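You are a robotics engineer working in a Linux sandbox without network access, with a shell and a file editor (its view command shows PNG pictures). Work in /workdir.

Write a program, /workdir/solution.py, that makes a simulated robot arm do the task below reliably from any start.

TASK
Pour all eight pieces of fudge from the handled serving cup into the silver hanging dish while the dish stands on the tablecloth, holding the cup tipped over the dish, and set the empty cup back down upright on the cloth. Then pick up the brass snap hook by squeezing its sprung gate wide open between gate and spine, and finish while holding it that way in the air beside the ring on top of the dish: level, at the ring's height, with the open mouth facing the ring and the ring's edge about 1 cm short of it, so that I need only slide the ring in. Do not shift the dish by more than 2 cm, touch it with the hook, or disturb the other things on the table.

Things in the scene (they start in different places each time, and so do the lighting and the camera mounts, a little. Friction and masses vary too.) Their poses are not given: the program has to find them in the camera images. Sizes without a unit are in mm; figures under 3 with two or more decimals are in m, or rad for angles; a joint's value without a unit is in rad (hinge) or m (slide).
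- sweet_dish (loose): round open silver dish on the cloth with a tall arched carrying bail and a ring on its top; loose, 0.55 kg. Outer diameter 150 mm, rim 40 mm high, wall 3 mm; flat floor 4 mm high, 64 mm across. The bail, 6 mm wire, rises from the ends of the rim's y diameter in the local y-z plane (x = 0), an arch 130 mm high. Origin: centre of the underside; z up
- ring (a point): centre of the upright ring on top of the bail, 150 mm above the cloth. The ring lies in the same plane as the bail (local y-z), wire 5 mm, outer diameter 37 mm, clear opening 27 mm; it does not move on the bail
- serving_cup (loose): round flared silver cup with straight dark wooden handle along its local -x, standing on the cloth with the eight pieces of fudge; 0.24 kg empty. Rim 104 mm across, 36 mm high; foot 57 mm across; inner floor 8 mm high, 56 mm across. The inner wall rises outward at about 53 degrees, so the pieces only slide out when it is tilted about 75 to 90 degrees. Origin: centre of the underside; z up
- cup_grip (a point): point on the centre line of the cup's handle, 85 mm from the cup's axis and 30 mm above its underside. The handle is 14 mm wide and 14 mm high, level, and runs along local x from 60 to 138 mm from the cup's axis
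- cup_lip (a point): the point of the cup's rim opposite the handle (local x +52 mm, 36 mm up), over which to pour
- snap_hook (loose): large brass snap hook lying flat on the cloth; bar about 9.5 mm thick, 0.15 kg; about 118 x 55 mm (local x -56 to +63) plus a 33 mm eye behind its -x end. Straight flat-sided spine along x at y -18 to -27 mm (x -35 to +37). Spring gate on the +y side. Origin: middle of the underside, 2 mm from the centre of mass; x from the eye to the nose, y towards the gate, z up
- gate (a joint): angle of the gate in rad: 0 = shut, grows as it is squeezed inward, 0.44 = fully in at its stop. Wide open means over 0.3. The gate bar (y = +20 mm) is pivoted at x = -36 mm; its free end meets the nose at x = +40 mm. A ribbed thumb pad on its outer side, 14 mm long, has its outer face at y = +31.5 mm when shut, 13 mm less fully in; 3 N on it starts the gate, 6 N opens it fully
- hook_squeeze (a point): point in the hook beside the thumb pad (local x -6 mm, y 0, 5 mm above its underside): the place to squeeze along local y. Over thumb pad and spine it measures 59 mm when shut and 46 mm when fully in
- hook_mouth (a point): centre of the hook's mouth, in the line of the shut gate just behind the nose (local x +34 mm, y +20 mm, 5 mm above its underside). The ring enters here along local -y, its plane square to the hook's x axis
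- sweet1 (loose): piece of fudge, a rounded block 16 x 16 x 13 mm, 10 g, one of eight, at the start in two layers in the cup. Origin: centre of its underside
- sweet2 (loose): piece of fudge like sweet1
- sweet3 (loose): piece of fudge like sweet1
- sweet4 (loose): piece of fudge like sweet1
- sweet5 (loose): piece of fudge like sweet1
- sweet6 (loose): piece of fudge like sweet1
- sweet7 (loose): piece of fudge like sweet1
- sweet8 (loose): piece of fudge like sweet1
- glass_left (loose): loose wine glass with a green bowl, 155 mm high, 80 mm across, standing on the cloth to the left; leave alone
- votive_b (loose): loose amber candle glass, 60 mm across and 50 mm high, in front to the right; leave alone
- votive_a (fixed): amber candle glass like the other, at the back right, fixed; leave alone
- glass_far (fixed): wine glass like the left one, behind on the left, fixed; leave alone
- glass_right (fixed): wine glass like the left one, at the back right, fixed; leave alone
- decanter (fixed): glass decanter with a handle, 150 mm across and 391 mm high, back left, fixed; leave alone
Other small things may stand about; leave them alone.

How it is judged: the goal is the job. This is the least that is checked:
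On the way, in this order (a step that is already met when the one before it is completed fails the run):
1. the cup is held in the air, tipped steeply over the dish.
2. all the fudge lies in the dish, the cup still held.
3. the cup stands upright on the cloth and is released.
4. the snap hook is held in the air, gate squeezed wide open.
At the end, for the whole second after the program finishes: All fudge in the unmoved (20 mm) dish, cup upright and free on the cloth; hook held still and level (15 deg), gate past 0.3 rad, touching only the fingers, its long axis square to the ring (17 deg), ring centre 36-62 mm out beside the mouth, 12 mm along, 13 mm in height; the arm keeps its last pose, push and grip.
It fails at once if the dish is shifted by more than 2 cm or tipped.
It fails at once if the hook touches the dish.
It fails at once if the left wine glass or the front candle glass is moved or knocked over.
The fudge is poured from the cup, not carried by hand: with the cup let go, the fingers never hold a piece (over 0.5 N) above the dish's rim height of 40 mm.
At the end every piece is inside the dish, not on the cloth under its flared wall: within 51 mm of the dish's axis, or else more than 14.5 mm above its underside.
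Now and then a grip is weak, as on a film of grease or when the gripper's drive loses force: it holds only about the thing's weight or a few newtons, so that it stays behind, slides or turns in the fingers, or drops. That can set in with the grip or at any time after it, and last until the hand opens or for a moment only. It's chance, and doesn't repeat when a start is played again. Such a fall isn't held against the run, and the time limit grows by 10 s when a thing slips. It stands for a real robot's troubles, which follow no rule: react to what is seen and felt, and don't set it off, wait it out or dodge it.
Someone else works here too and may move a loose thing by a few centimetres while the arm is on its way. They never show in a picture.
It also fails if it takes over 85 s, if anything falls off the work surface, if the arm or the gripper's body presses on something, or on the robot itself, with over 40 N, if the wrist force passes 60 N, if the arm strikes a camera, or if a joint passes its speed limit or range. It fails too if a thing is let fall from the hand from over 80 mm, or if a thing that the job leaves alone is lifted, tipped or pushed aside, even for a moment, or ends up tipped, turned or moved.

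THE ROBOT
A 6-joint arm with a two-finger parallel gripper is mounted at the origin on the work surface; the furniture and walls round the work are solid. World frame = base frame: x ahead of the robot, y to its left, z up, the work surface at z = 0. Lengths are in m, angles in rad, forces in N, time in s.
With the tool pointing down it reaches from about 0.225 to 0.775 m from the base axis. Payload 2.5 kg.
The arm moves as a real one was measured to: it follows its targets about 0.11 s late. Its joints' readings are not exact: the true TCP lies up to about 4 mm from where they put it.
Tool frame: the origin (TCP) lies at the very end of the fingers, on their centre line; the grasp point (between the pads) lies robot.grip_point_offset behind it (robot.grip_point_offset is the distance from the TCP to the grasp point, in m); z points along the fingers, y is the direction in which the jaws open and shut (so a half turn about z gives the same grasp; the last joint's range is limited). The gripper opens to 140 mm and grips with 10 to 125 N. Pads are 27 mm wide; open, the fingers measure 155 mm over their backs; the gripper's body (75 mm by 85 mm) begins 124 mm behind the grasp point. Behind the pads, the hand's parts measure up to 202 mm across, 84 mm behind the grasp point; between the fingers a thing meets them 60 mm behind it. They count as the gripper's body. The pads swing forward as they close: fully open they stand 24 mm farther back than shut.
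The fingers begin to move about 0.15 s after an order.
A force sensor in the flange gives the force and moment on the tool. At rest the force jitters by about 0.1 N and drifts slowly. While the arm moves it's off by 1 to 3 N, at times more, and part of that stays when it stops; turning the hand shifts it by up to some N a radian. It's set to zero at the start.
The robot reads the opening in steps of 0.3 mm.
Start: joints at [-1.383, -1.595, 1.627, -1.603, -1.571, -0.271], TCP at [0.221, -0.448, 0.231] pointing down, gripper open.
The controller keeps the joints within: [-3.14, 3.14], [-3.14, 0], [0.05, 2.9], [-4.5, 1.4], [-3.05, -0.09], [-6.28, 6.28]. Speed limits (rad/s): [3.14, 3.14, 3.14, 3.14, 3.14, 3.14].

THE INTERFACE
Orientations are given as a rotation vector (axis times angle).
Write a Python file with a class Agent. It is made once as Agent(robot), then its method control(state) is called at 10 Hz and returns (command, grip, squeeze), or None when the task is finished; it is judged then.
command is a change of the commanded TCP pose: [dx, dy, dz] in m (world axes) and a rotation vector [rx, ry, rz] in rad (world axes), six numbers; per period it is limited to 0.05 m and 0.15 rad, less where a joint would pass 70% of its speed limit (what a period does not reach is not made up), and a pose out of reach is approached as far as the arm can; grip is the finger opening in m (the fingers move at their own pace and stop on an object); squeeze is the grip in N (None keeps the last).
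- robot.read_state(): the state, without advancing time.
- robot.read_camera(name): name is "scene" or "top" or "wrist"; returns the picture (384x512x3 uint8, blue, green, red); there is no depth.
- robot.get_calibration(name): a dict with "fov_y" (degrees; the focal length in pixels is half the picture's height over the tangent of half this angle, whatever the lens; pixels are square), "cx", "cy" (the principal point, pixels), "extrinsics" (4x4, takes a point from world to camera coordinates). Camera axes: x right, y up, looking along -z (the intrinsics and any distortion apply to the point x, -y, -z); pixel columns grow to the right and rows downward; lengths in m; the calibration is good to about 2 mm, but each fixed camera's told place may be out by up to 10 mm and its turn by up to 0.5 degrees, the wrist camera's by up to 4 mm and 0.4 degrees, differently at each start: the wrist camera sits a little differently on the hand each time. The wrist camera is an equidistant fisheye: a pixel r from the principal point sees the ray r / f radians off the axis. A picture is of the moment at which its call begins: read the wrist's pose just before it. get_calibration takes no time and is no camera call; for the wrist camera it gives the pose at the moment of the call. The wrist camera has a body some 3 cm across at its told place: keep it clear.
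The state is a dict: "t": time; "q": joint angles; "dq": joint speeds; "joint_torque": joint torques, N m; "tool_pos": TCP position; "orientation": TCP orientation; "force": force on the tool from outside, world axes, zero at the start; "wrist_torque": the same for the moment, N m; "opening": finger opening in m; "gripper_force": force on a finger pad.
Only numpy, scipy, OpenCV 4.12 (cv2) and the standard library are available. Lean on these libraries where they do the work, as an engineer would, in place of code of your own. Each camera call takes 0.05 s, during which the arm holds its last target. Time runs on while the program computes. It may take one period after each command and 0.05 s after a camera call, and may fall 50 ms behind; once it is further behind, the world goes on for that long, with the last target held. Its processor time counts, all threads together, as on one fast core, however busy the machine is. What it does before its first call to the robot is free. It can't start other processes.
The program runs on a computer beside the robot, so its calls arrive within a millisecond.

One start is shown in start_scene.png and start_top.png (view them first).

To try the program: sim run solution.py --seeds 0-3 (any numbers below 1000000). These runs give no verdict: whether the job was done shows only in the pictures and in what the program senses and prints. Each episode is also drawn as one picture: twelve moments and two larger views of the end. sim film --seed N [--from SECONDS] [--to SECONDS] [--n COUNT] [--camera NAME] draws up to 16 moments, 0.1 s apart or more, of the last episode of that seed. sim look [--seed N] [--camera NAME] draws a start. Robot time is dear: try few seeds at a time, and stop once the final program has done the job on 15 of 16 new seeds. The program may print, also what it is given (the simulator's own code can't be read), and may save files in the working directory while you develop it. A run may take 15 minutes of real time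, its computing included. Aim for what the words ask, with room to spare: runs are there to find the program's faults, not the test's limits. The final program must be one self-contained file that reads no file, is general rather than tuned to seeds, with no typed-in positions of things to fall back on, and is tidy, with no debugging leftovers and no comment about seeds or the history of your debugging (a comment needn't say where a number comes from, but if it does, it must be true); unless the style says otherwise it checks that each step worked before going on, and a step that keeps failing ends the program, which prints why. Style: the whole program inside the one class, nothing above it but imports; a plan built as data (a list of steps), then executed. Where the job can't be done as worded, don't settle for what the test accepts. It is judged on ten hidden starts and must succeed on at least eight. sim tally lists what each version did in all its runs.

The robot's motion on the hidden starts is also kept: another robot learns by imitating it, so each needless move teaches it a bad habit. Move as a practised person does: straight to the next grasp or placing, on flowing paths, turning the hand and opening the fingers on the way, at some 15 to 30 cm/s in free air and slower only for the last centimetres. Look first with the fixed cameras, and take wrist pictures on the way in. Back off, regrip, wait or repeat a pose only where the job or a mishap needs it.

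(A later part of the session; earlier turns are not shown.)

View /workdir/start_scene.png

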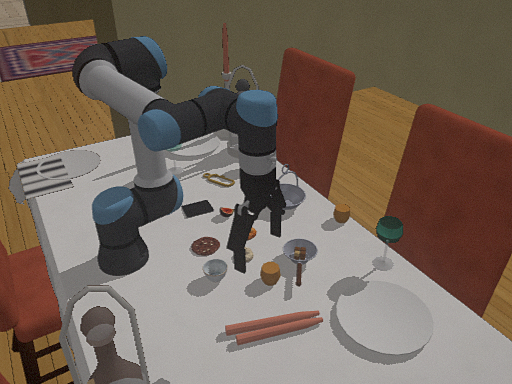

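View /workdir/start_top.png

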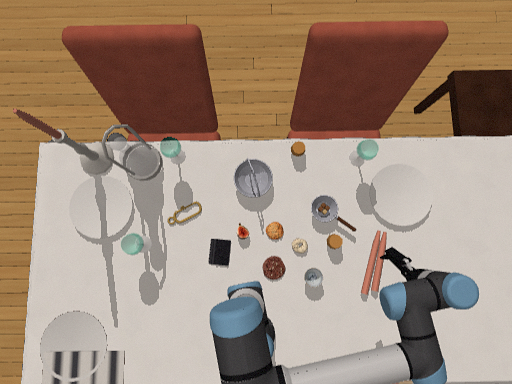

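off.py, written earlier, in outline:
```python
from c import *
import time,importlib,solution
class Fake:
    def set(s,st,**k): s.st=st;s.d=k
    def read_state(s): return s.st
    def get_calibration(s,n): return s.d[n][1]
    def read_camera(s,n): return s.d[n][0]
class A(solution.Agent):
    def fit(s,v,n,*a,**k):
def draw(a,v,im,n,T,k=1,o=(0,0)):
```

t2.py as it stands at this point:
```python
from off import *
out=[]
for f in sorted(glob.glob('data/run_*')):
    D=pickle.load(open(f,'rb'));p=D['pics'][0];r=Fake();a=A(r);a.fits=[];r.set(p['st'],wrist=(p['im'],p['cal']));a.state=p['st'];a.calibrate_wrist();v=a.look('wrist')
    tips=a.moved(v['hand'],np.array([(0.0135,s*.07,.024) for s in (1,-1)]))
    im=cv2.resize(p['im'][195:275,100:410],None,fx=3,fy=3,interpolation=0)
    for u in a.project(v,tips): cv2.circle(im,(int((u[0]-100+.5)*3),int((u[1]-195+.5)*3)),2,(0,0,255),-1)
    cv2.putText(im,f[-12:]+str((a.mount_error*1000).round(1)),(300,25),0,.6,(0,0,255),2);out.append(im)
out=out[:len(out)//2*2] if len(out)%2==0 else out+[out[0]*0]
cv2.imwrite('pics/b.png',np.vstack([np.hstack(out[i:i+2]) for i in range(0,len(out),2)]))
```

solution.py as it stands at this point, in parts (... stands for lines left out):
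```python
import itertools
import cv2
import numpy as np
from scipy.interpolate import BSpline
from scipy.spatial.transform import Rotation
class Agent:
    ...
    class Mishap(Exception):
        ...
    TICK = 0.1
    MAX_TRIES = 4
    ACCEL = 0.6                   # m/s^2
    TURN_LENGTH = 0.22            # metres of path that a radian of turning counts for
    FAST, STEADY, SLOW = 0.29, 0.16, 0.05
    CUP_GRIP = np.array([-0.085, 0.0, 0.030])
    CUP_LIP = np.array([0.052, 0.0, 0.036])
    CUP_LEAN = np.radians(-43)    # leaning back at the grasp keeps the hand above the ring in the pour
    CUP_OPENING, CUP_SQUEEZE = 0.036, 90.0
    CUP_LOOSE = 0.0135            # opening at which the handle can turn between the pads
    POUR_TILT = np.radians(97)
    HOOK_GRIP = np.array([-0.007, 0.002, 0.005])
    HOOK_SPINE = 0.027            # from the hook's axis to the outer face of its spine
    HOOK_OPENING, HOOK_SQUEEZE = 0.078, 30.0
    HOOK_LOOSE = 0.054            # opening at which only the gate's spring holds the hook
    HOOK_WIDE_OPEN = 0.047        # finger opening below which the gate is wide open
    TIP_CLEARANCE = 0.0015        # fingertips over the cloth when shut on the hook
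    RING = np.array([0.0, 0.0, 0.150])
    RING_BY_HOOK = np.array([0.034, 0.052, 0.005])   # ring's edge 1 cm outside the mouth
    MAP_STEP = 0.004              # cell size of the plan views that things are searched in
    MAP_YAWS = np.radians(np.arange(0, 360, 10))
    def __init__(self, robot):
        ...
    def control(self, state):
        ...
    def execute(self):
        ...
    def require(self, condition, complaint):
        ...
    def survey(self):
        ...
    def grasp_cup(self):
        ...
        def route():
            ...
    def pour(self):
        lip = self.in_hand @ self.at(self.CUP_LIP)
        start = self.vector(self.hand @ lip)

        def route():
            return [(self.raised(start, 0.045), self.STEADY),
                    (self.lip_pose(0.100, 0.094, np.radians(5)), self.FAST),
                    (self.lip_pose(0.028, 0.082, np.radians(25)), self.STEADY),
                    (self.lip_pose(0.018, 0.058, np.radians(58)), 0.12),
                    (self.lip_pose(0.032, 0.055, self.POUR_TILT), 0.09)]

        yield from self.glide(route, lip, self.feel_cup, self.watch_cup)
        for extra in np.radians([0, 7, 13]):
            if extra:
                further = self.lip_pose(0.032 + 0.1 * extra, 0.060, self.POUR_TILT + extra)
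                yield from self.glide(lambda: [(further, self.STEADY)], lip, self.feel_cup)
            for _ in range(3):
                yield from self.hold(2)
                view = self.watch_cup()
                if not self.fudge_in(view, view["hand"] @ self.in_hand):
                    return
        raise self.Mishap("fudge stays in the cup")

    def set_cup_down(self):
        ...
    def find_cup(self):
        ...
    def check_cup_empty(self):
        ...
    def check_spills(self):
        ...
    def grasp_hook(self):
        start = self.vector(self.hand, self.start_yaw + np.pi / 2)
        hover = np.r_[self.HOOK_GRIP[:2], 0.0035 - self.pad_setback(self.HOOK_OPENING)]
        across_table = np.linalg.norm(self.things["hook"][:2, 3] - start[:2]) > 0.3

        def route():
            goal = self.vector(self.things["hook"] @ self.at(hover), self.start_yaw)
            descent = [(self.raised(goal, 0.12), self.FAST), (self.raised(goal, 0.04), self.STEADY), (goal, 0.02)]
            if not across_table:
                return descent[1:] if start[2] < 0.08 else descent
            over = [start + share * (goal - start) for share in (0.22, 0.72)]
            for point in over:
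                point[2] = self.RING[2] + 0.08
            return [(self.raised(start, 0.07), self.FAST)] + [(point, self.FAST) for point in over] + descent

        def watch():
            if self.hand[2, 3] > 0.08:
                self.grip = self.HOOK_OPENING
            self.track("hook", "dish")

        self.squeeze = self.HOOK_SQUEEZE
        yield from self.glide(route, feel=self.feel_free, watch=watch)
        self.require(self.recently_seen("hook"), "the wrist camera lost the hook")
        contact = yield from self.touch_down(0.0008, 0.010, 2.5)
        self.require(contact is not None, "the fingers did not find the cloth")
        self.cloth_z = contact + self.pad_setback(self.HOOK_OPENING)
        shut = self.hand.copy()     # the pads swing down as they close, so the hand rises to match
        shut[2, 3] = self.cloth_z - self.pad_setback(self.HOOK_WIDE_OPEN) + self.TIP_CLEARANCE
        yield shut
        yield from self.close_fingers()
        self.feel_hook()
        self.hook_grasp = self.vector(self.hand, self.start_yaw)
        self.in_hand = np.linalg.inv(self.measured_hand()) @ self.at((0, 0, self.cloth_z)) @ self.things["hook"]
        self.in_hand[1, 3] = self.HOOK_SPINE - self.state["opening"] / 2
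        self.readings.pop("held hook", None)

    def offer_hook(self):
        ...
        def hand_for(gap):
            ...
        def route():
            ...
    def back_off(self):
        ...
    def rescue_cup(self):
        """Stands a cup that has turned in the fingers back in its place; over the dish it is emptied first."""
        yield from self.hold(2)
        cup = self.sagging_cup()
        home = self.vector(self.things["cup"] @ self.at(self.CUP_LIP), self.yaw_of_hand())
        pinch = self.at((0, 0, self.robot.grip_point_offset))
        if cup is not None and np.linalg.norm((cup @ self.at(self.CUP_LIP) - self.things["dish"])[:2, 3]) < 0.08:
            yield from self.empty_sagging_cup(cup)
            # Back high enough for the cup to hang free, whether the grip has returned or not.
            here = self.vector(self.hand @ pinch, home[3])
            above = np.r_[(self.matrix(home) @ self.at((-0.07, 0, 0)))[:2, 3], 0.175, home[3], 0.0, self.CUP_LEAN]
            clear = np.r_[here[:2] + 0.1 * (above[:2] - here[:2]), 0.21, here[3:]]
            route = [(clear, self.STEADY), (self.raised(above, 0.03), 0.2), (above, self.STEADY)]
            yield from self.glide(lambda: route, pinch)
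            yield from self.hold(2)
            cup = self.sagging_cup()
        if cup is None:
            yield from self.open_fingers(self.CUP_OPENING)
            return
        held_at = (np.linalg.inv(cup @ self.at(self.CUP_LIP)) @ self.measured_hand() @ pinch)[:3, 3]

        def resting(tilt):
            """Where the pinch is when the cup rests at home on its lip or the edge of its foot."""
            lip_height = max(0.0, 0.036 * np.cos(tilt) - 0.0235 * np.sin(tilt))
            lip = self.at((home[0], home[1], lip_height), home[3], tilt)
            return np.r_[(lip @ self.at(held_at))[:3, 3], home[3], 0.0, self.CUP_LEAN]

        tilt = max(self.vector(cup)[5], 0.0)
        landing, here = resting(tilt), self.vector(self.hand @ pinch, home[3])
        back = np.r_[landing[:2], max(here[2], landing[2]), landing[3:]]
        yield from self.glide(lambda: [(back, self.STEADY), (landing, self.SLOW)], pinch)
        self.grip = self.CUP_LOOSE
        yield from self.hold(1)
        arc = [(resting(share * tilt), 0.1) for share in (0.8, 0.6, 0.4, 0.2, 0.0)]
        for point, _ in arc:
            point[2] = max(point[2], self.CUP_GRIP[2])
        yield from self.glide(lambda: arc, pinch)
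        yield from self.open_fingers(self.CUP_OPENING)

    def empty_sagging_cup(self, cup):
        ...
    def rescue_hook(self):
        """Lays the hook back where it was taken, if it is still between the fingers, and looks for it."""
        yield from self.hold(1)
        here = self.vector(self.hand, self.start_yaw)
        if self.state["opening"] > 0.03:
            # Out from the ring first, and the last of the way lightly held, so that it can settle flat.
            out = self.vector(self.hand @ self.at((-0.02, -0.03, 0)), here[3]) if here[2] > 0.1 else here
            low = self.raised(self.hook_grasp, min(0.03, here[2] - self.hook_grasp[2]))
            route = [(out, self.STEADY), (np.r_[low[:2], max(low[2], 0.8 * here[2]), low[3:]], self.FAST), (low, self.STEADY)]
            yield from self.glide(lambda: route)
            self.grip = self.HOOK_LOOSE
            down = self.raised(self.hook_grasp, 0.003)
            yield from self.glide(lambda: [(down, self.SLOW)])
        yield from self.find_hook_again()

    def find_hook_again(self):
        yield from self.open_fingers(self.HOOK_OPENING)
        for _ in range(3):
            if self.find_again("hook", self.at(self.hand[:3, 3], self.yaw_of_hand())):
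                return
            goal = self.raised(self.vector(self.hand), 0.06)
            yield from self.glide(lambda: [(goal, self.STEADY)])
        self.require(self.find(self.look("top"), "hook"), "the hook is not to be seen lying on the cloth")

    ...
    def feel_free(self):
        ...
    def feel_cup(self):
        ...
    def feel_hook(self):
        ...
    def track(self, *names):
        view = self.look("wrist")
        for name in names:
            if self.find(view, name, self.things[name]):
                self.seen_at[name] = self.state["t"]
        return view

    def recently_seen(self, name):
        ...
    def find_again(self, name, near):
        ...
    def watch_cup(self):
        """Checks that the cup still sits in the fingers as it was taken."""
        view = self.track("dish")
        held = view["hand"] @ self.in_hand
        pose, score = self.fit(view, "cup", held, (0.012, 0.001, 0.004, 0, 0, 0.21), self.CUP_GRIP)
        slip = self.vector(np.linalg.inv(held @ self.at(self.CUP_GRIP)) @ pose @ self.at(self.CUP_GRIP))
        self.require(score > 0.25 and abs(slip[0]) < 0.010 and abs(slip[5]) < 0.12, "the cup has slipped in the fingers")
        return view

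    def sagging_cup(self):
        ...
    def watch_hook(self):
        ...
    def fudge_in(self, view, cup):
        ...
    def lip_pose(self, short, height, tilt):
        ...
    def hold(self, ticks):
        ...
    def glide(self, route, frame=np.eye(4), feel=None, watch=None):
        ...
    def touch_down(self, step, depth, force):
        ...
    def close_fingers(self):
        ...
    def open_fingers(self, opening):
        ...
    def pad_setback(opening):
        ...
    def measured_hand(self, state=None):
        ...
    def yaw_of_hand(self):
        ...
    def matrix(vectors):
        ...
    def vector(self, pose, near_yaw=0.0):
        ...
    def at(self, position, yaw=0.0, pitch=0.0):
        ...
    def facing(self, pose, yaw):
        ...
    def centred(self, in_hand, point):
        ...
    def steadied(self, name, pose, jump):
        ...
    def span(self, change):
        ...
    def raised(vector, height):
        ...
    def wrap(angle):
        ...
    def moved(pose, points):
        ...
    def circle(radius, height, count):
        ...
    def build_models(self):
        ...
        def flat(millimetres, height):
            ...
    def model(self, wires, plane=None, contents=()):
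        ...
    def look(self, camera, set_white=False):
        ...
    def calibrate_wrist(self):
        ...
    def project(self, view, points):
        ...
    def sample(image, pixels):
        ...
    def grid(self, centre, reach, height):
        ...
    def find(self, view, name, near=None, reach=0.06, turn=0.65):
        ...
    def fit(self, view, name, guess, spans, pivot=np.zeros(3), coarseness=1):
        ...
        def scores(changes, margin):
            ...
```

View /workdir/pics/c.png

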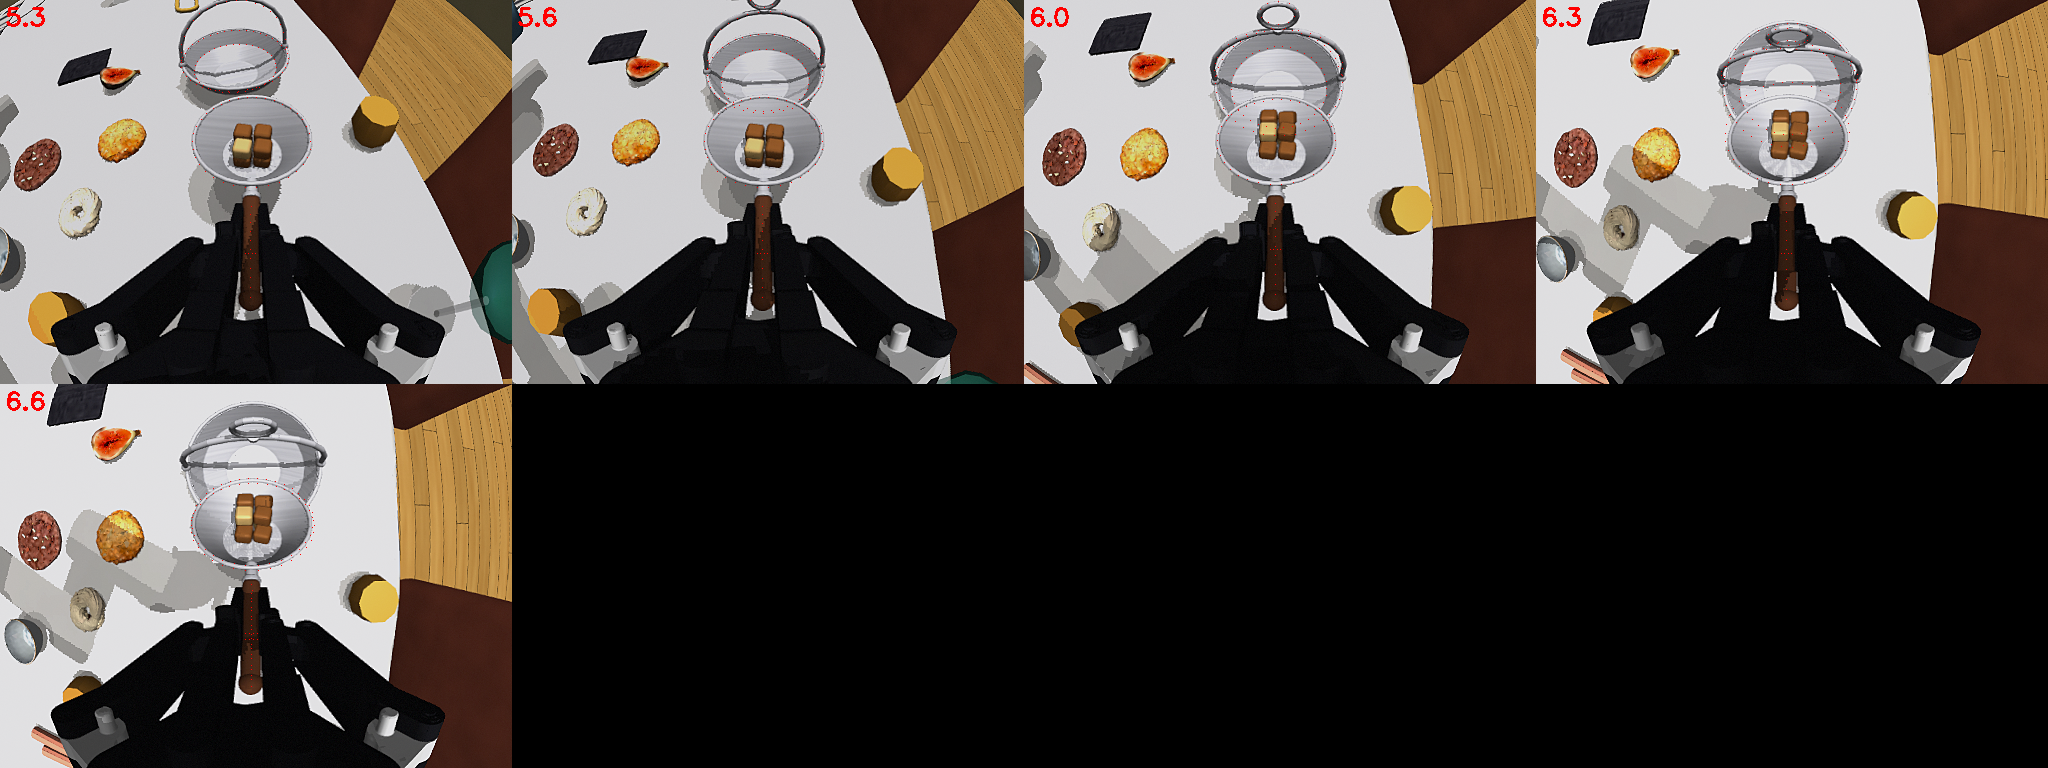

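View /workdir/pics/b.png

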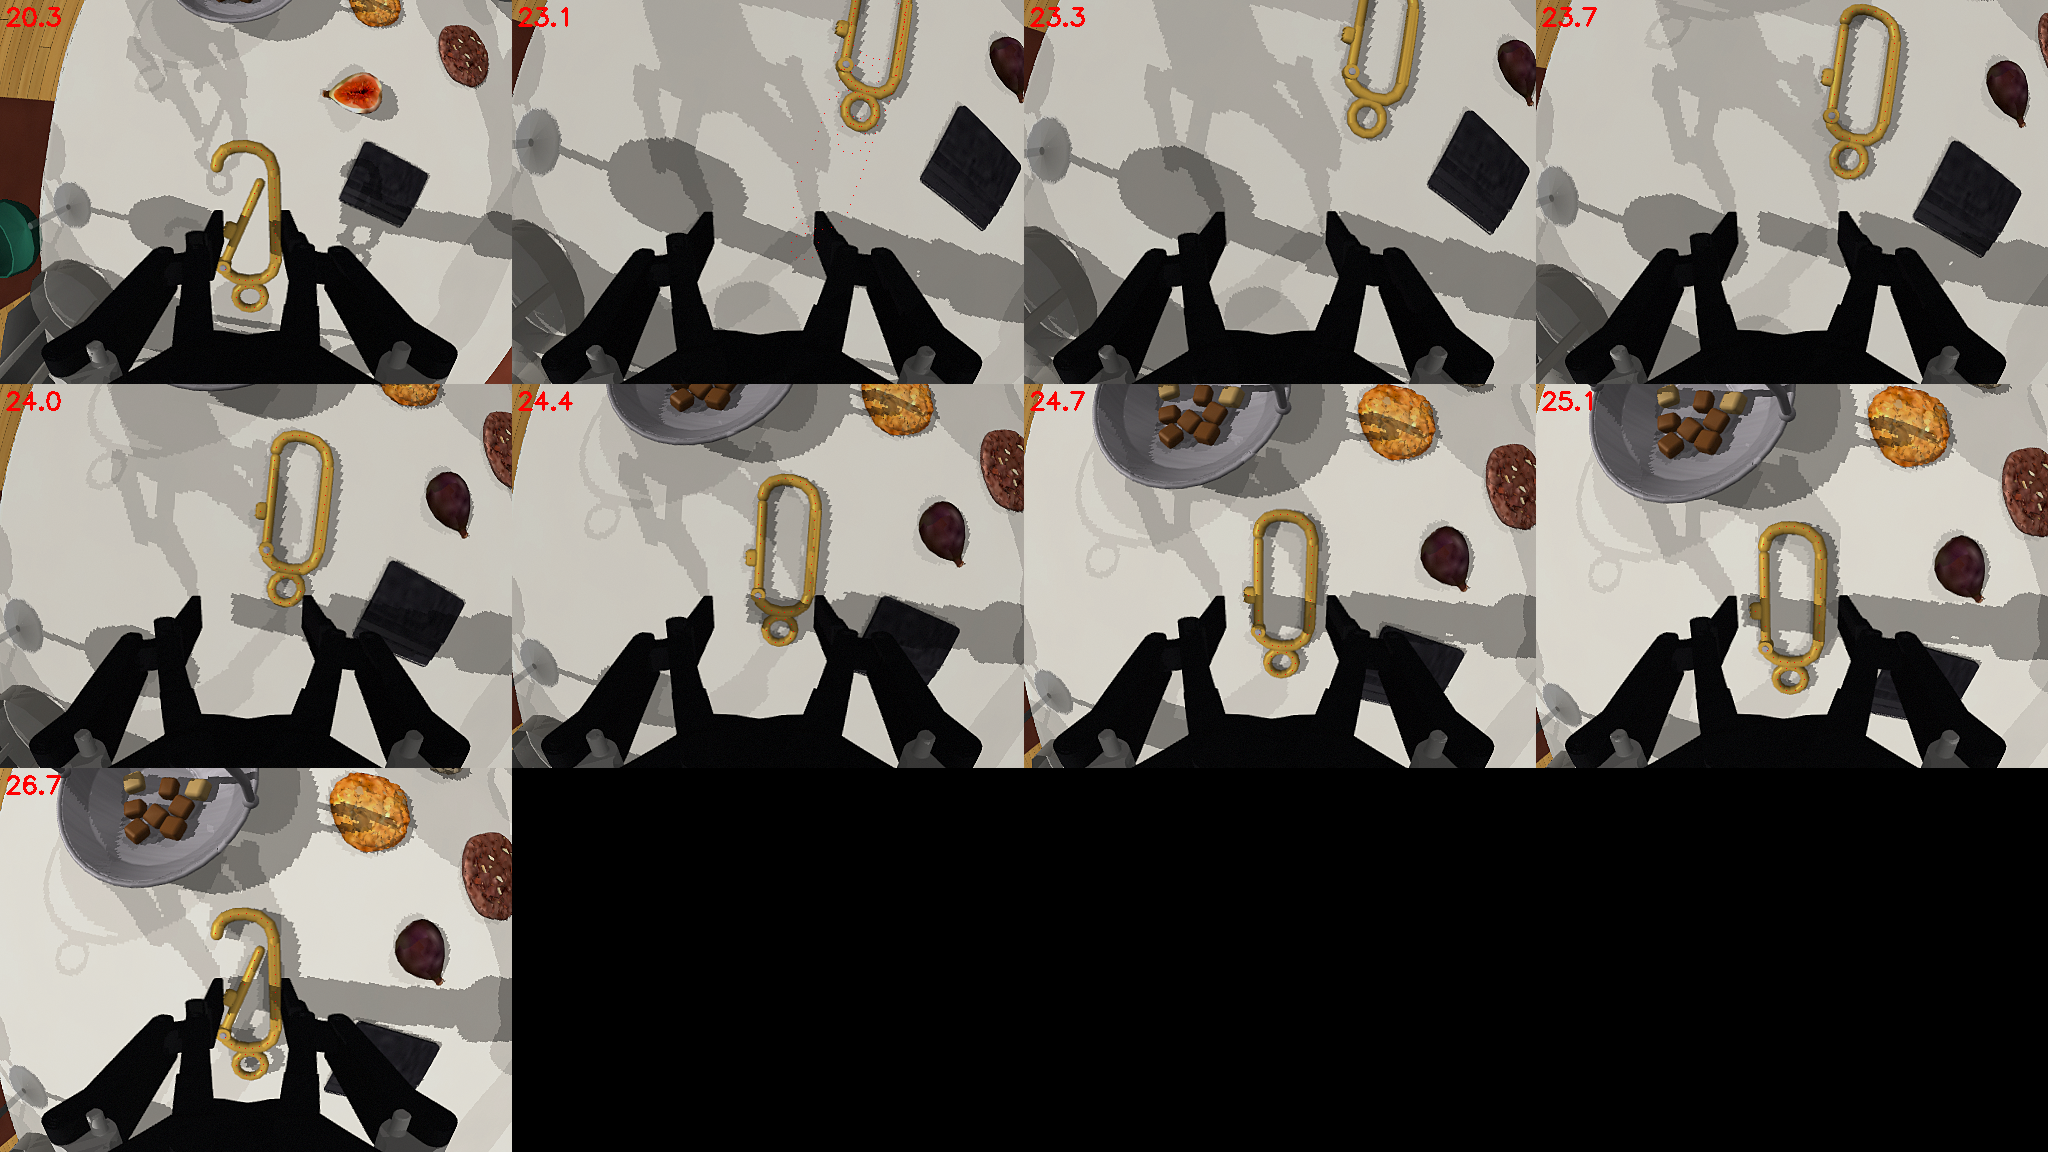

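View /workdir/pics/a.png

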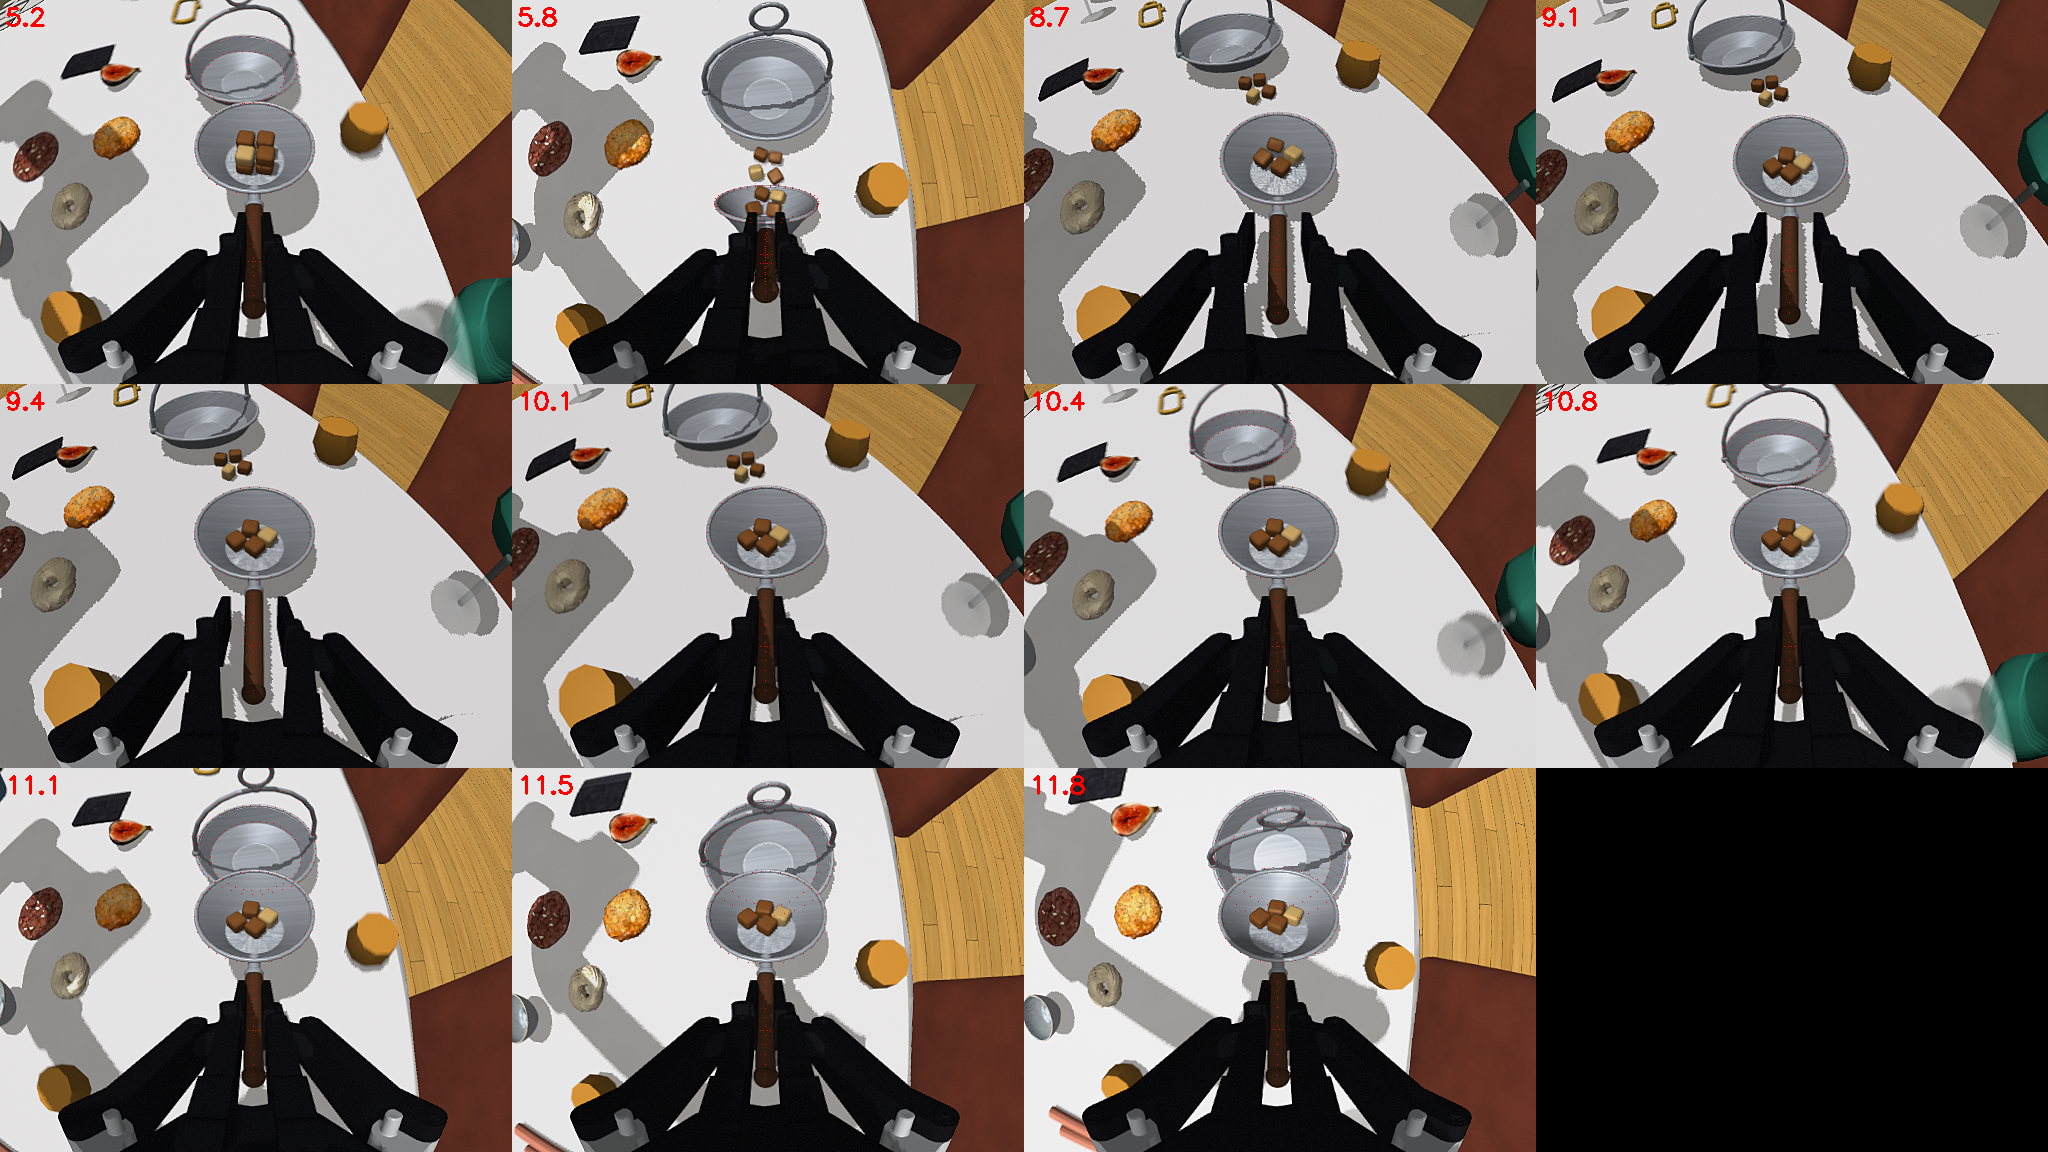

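```bash
cd /workdir; python3 - <<'E'
s=open('solution.py').read()
def rep(a,b):
    global s
    assert a in s,a
    s=s.replace(a,b)
def block(a,b,new):
    global s
    i=s.index(a);j=s.index(b,i);s=s[:i]+new+s[j:]
block("            return [(self.raised(start, 0.045), self.STEADY),","        yield from self.glide(route, lip",'''            # Level and low until well over the dish, so that a cup that turns in the fingers cannot spill outside.
            return [(self.raised(start, 0.045), self.STEADY),
                    (self.lip_pose(0.105, 0.088, 0.0), self.FAST),
                    (self.lip_pose(0.022, 0.088, 0.0), self.STEADY),
                    (self.lip_pose(0.016, 0.064, np.radians(33)), self.STEADY),
                    (self.lip_pose(0.016, 0.044, np.radians(60)), 0.12),
                    (self.lip_pose(0.032, 0.055, self.POUR_TILT), 0.09)]

''')
block('''        pose, score = self.fit(view, "cup", held,''','''        return view''','''        _, in_place = self.fit(view, "cup", held, (0.003, 0.001, 0.003, 0, 0, 0.025), self.CUP_GRIP)
        _, anywhere = self.fit(view, "cup", held, (0.020, 0.001, 0.003, 0, 0, 0.36), self.CUP_GRIP, coarseness=2)
        self.require(in_place > max(0.25, anywhere - 0.12), "the cup has slipped in the fingers")
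''')
block('''        yield from self.hold(1)
        here = self.vector(self.hand, self.start_yaw)''','''    def find_hook_again''','''        def still_held():
            self.require(self.state["opening"] > 0.035, "the hook has dropped")

        yield from self.hold(2)
        here = self.vector(self.hand, self.start_yaw)
        out = self.vector(self.hand @ self.at((-0.02, -0.03, 0)), here[3]) if here[2] > 0.1 else here
        low = self.raised(self.hook_grasp, np.clip(here[2] - self.hook_grasp[2], 0.003, 0.025))
        route = [(out, self.STEADY), (np.r_[low[:2], max(low[2], 0.8 * here[2]), low[3:]], self.FAST), (low, self.STEADY)]
        try:
            yield from self.glide(lambda: route, feel=still_held)
            self.grip = self.HOOK_LOOSE     # so that it can settle flat
            yield from self.glide(lambda: [(self.raised(self.hook_grasp, 0.003), self.SLOW)])
        except self.Mishap as mishap:
            print(f"{self.state['t']:.1f} s: {mishap}")
        yield from self.find_hook_again()

''')
rep('''        across_table = np.linalg.norm(self.things["hook"][:2, 3] - start[:2]) > 0.3
''','''        distance = np.linalg.norm((self.things["hook"] @ self.at(hover))[:2, 3] - start[:2])
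''')
rep('''            if not across_table:
                return descent[1:] if start[2] < 0.08 else descent
''','''            if distance < 0.02 and start[2] < 0.08:
                return descent[1:]
            if distance < 0.3:
                return [(np.r_[start[:2], max(start[2], 0.1), start[3:]], self.STEADY)] + descent
''')
open('solution.py','w').write(s)
E
cat > t5.py <<'E'
from off import *
V=[]
for f in sorted(glob.glob('data/run_*')):
    D=pickle.load(open(f,'rb'));r=Fake();a=A(r);a.fits=[];a.white=D['white'];a.mount_error=D['mount'];out=[]
    for p,  in zip(D['pics'][2:]):
        if p['name']=='wrist' and p['in_hand'] is not None and .005<p['st']['opening']<.02 and p['fits']:
            r.set(p['st'],wrist=(p['im'],p['cal']));v=a.look('wrist');h=v['hand']@p['in_hand'];t=time.process_time()
            T,s0=a.fit(v,'cup',h,(0.003,0.001,0.003,0,0,0.025),a.CUP_GRIP);_,s1=a.fit(v,'cup',h,(0.020,0.001,0.003,0,0,0.36),a.CUP_GRIP,coarseness=2)
            out.append((s0,s1-s0,time.process_time()-t,p['st']['t']))
            if s0>.65: V.append((v,T))
    o=np.array(out);bad=(o[:,0]<.25)|(o[:,1]>.12);print(f[-12:],len(o),'min',o[~bad,0].min().round(2),'gain',o[~bad,1].max().round(2),'cpu',o[:,2].mean().round(3),'alarms',o[bad][:,[3,0,1]].round(2).tolist())
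for zz in (.008,.036):
    row=[]
    for rr in np.arange(.022,.058,.001):
        s=0
        for v,T in V[::5]:
            i,o=(a.sample(v['bright'],a.project(v,a.moved(T,a.circle(rr+d,zz,40)))[None]) for d in(-.001,.001));d=o-i;s+=(abs(d)/(abs(d)+.12)).mean()
        row.append(s/len(V[::5]))
    print(zz,' '.join(f'{22+i}:{x*100:.0f}' for i,x in enumerate(row)))
E
OMP_NUM_THREADS=1 python3 t5.py
```

```text
65370086.pkl 21 min 0.45 gain 0.0 cpu 0.013 alarms []
65695392.pkl 22 min 0.5 gain 0.03 cpu 0.011 alarms [[5.22, 0.54, 0.15]]
66323388.pkl 21 min 0.62 gain 0.01 cpu 0.011 alarms []
67440923.pkl 8 min 0.68 gain -0.0 cpu 0.011 alarms [[6.81, 0.49, 0.21], [8.06, 0.53, 0.16], [10.31, 0.21, 0.09]]
67565979.pkl 26 min 0.35 gain -0.01 cpu 0.012 alarms []
68698735.pkl 9 min 0.54 gain 0.06 cpu 0.012 alarms []
70402594.pkl 22 min 0.41 gain 0.02 cpu 0.01 alarms []
71918947.pkl 22 min 0.57 gain 0.01 cpu 0.01 alarms []
71920357.pkl 21 min 0.6 gain 0.01 cpu 0.011 alarms []
72097041.pkl 21 min 0.62 gain 0.01 cpu 0.013 alarms []
72242479.pkl 18 min 0.53 gain 0.09 cpu 0.011 alarms [[11.8, 0.31, 0.13]]
73557706.pkl 24 min 0.37 gain 0.01 cpu 0.011 alarms []
74635572.pkl 21 min 0.59 gain 0.0 cpu 0.011 alarms []
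76276781.pkl 28 min 0.59 gain 0.03 cpu 0.013 alarms []
76291241.pkl 22 min 0.62 gain 0.02 cpu 0.011 alarms []
76607728.pkl 23 min 0.55 gain 0.01 cpu 0.011 alarms []
77180558.pkl 25 min 0.36 gain 0.01 cpu 0.011 alarms []
0.008 22:23 23:22 24:22 25:27 26:39 27:50 28:50 29:40 30:28 31:23 32:22 33:23 34:24 35:24 36:26 37:26 38:25 39:22 40:21 41:19 42:19 43:20 44:20 45:19 46:18 47:17 48:16 49:16 50:15 51:15 52:17 53:17 54:17 55:17 56:16 57:14
0.036 22:24 23:22 24:22 25:22 26:22 27:21 28:20 29:20 30:19 31:18 32:18 33:18 34:17 35:16 36:15 37:14 38:13 39:13 40:13 41:14 42:15 43:15 44:14 45:13 46:16 47:28 48:41 49:46 50:49 51:54 52:62 53:56 54:39 55:24 56:15 57:11
```

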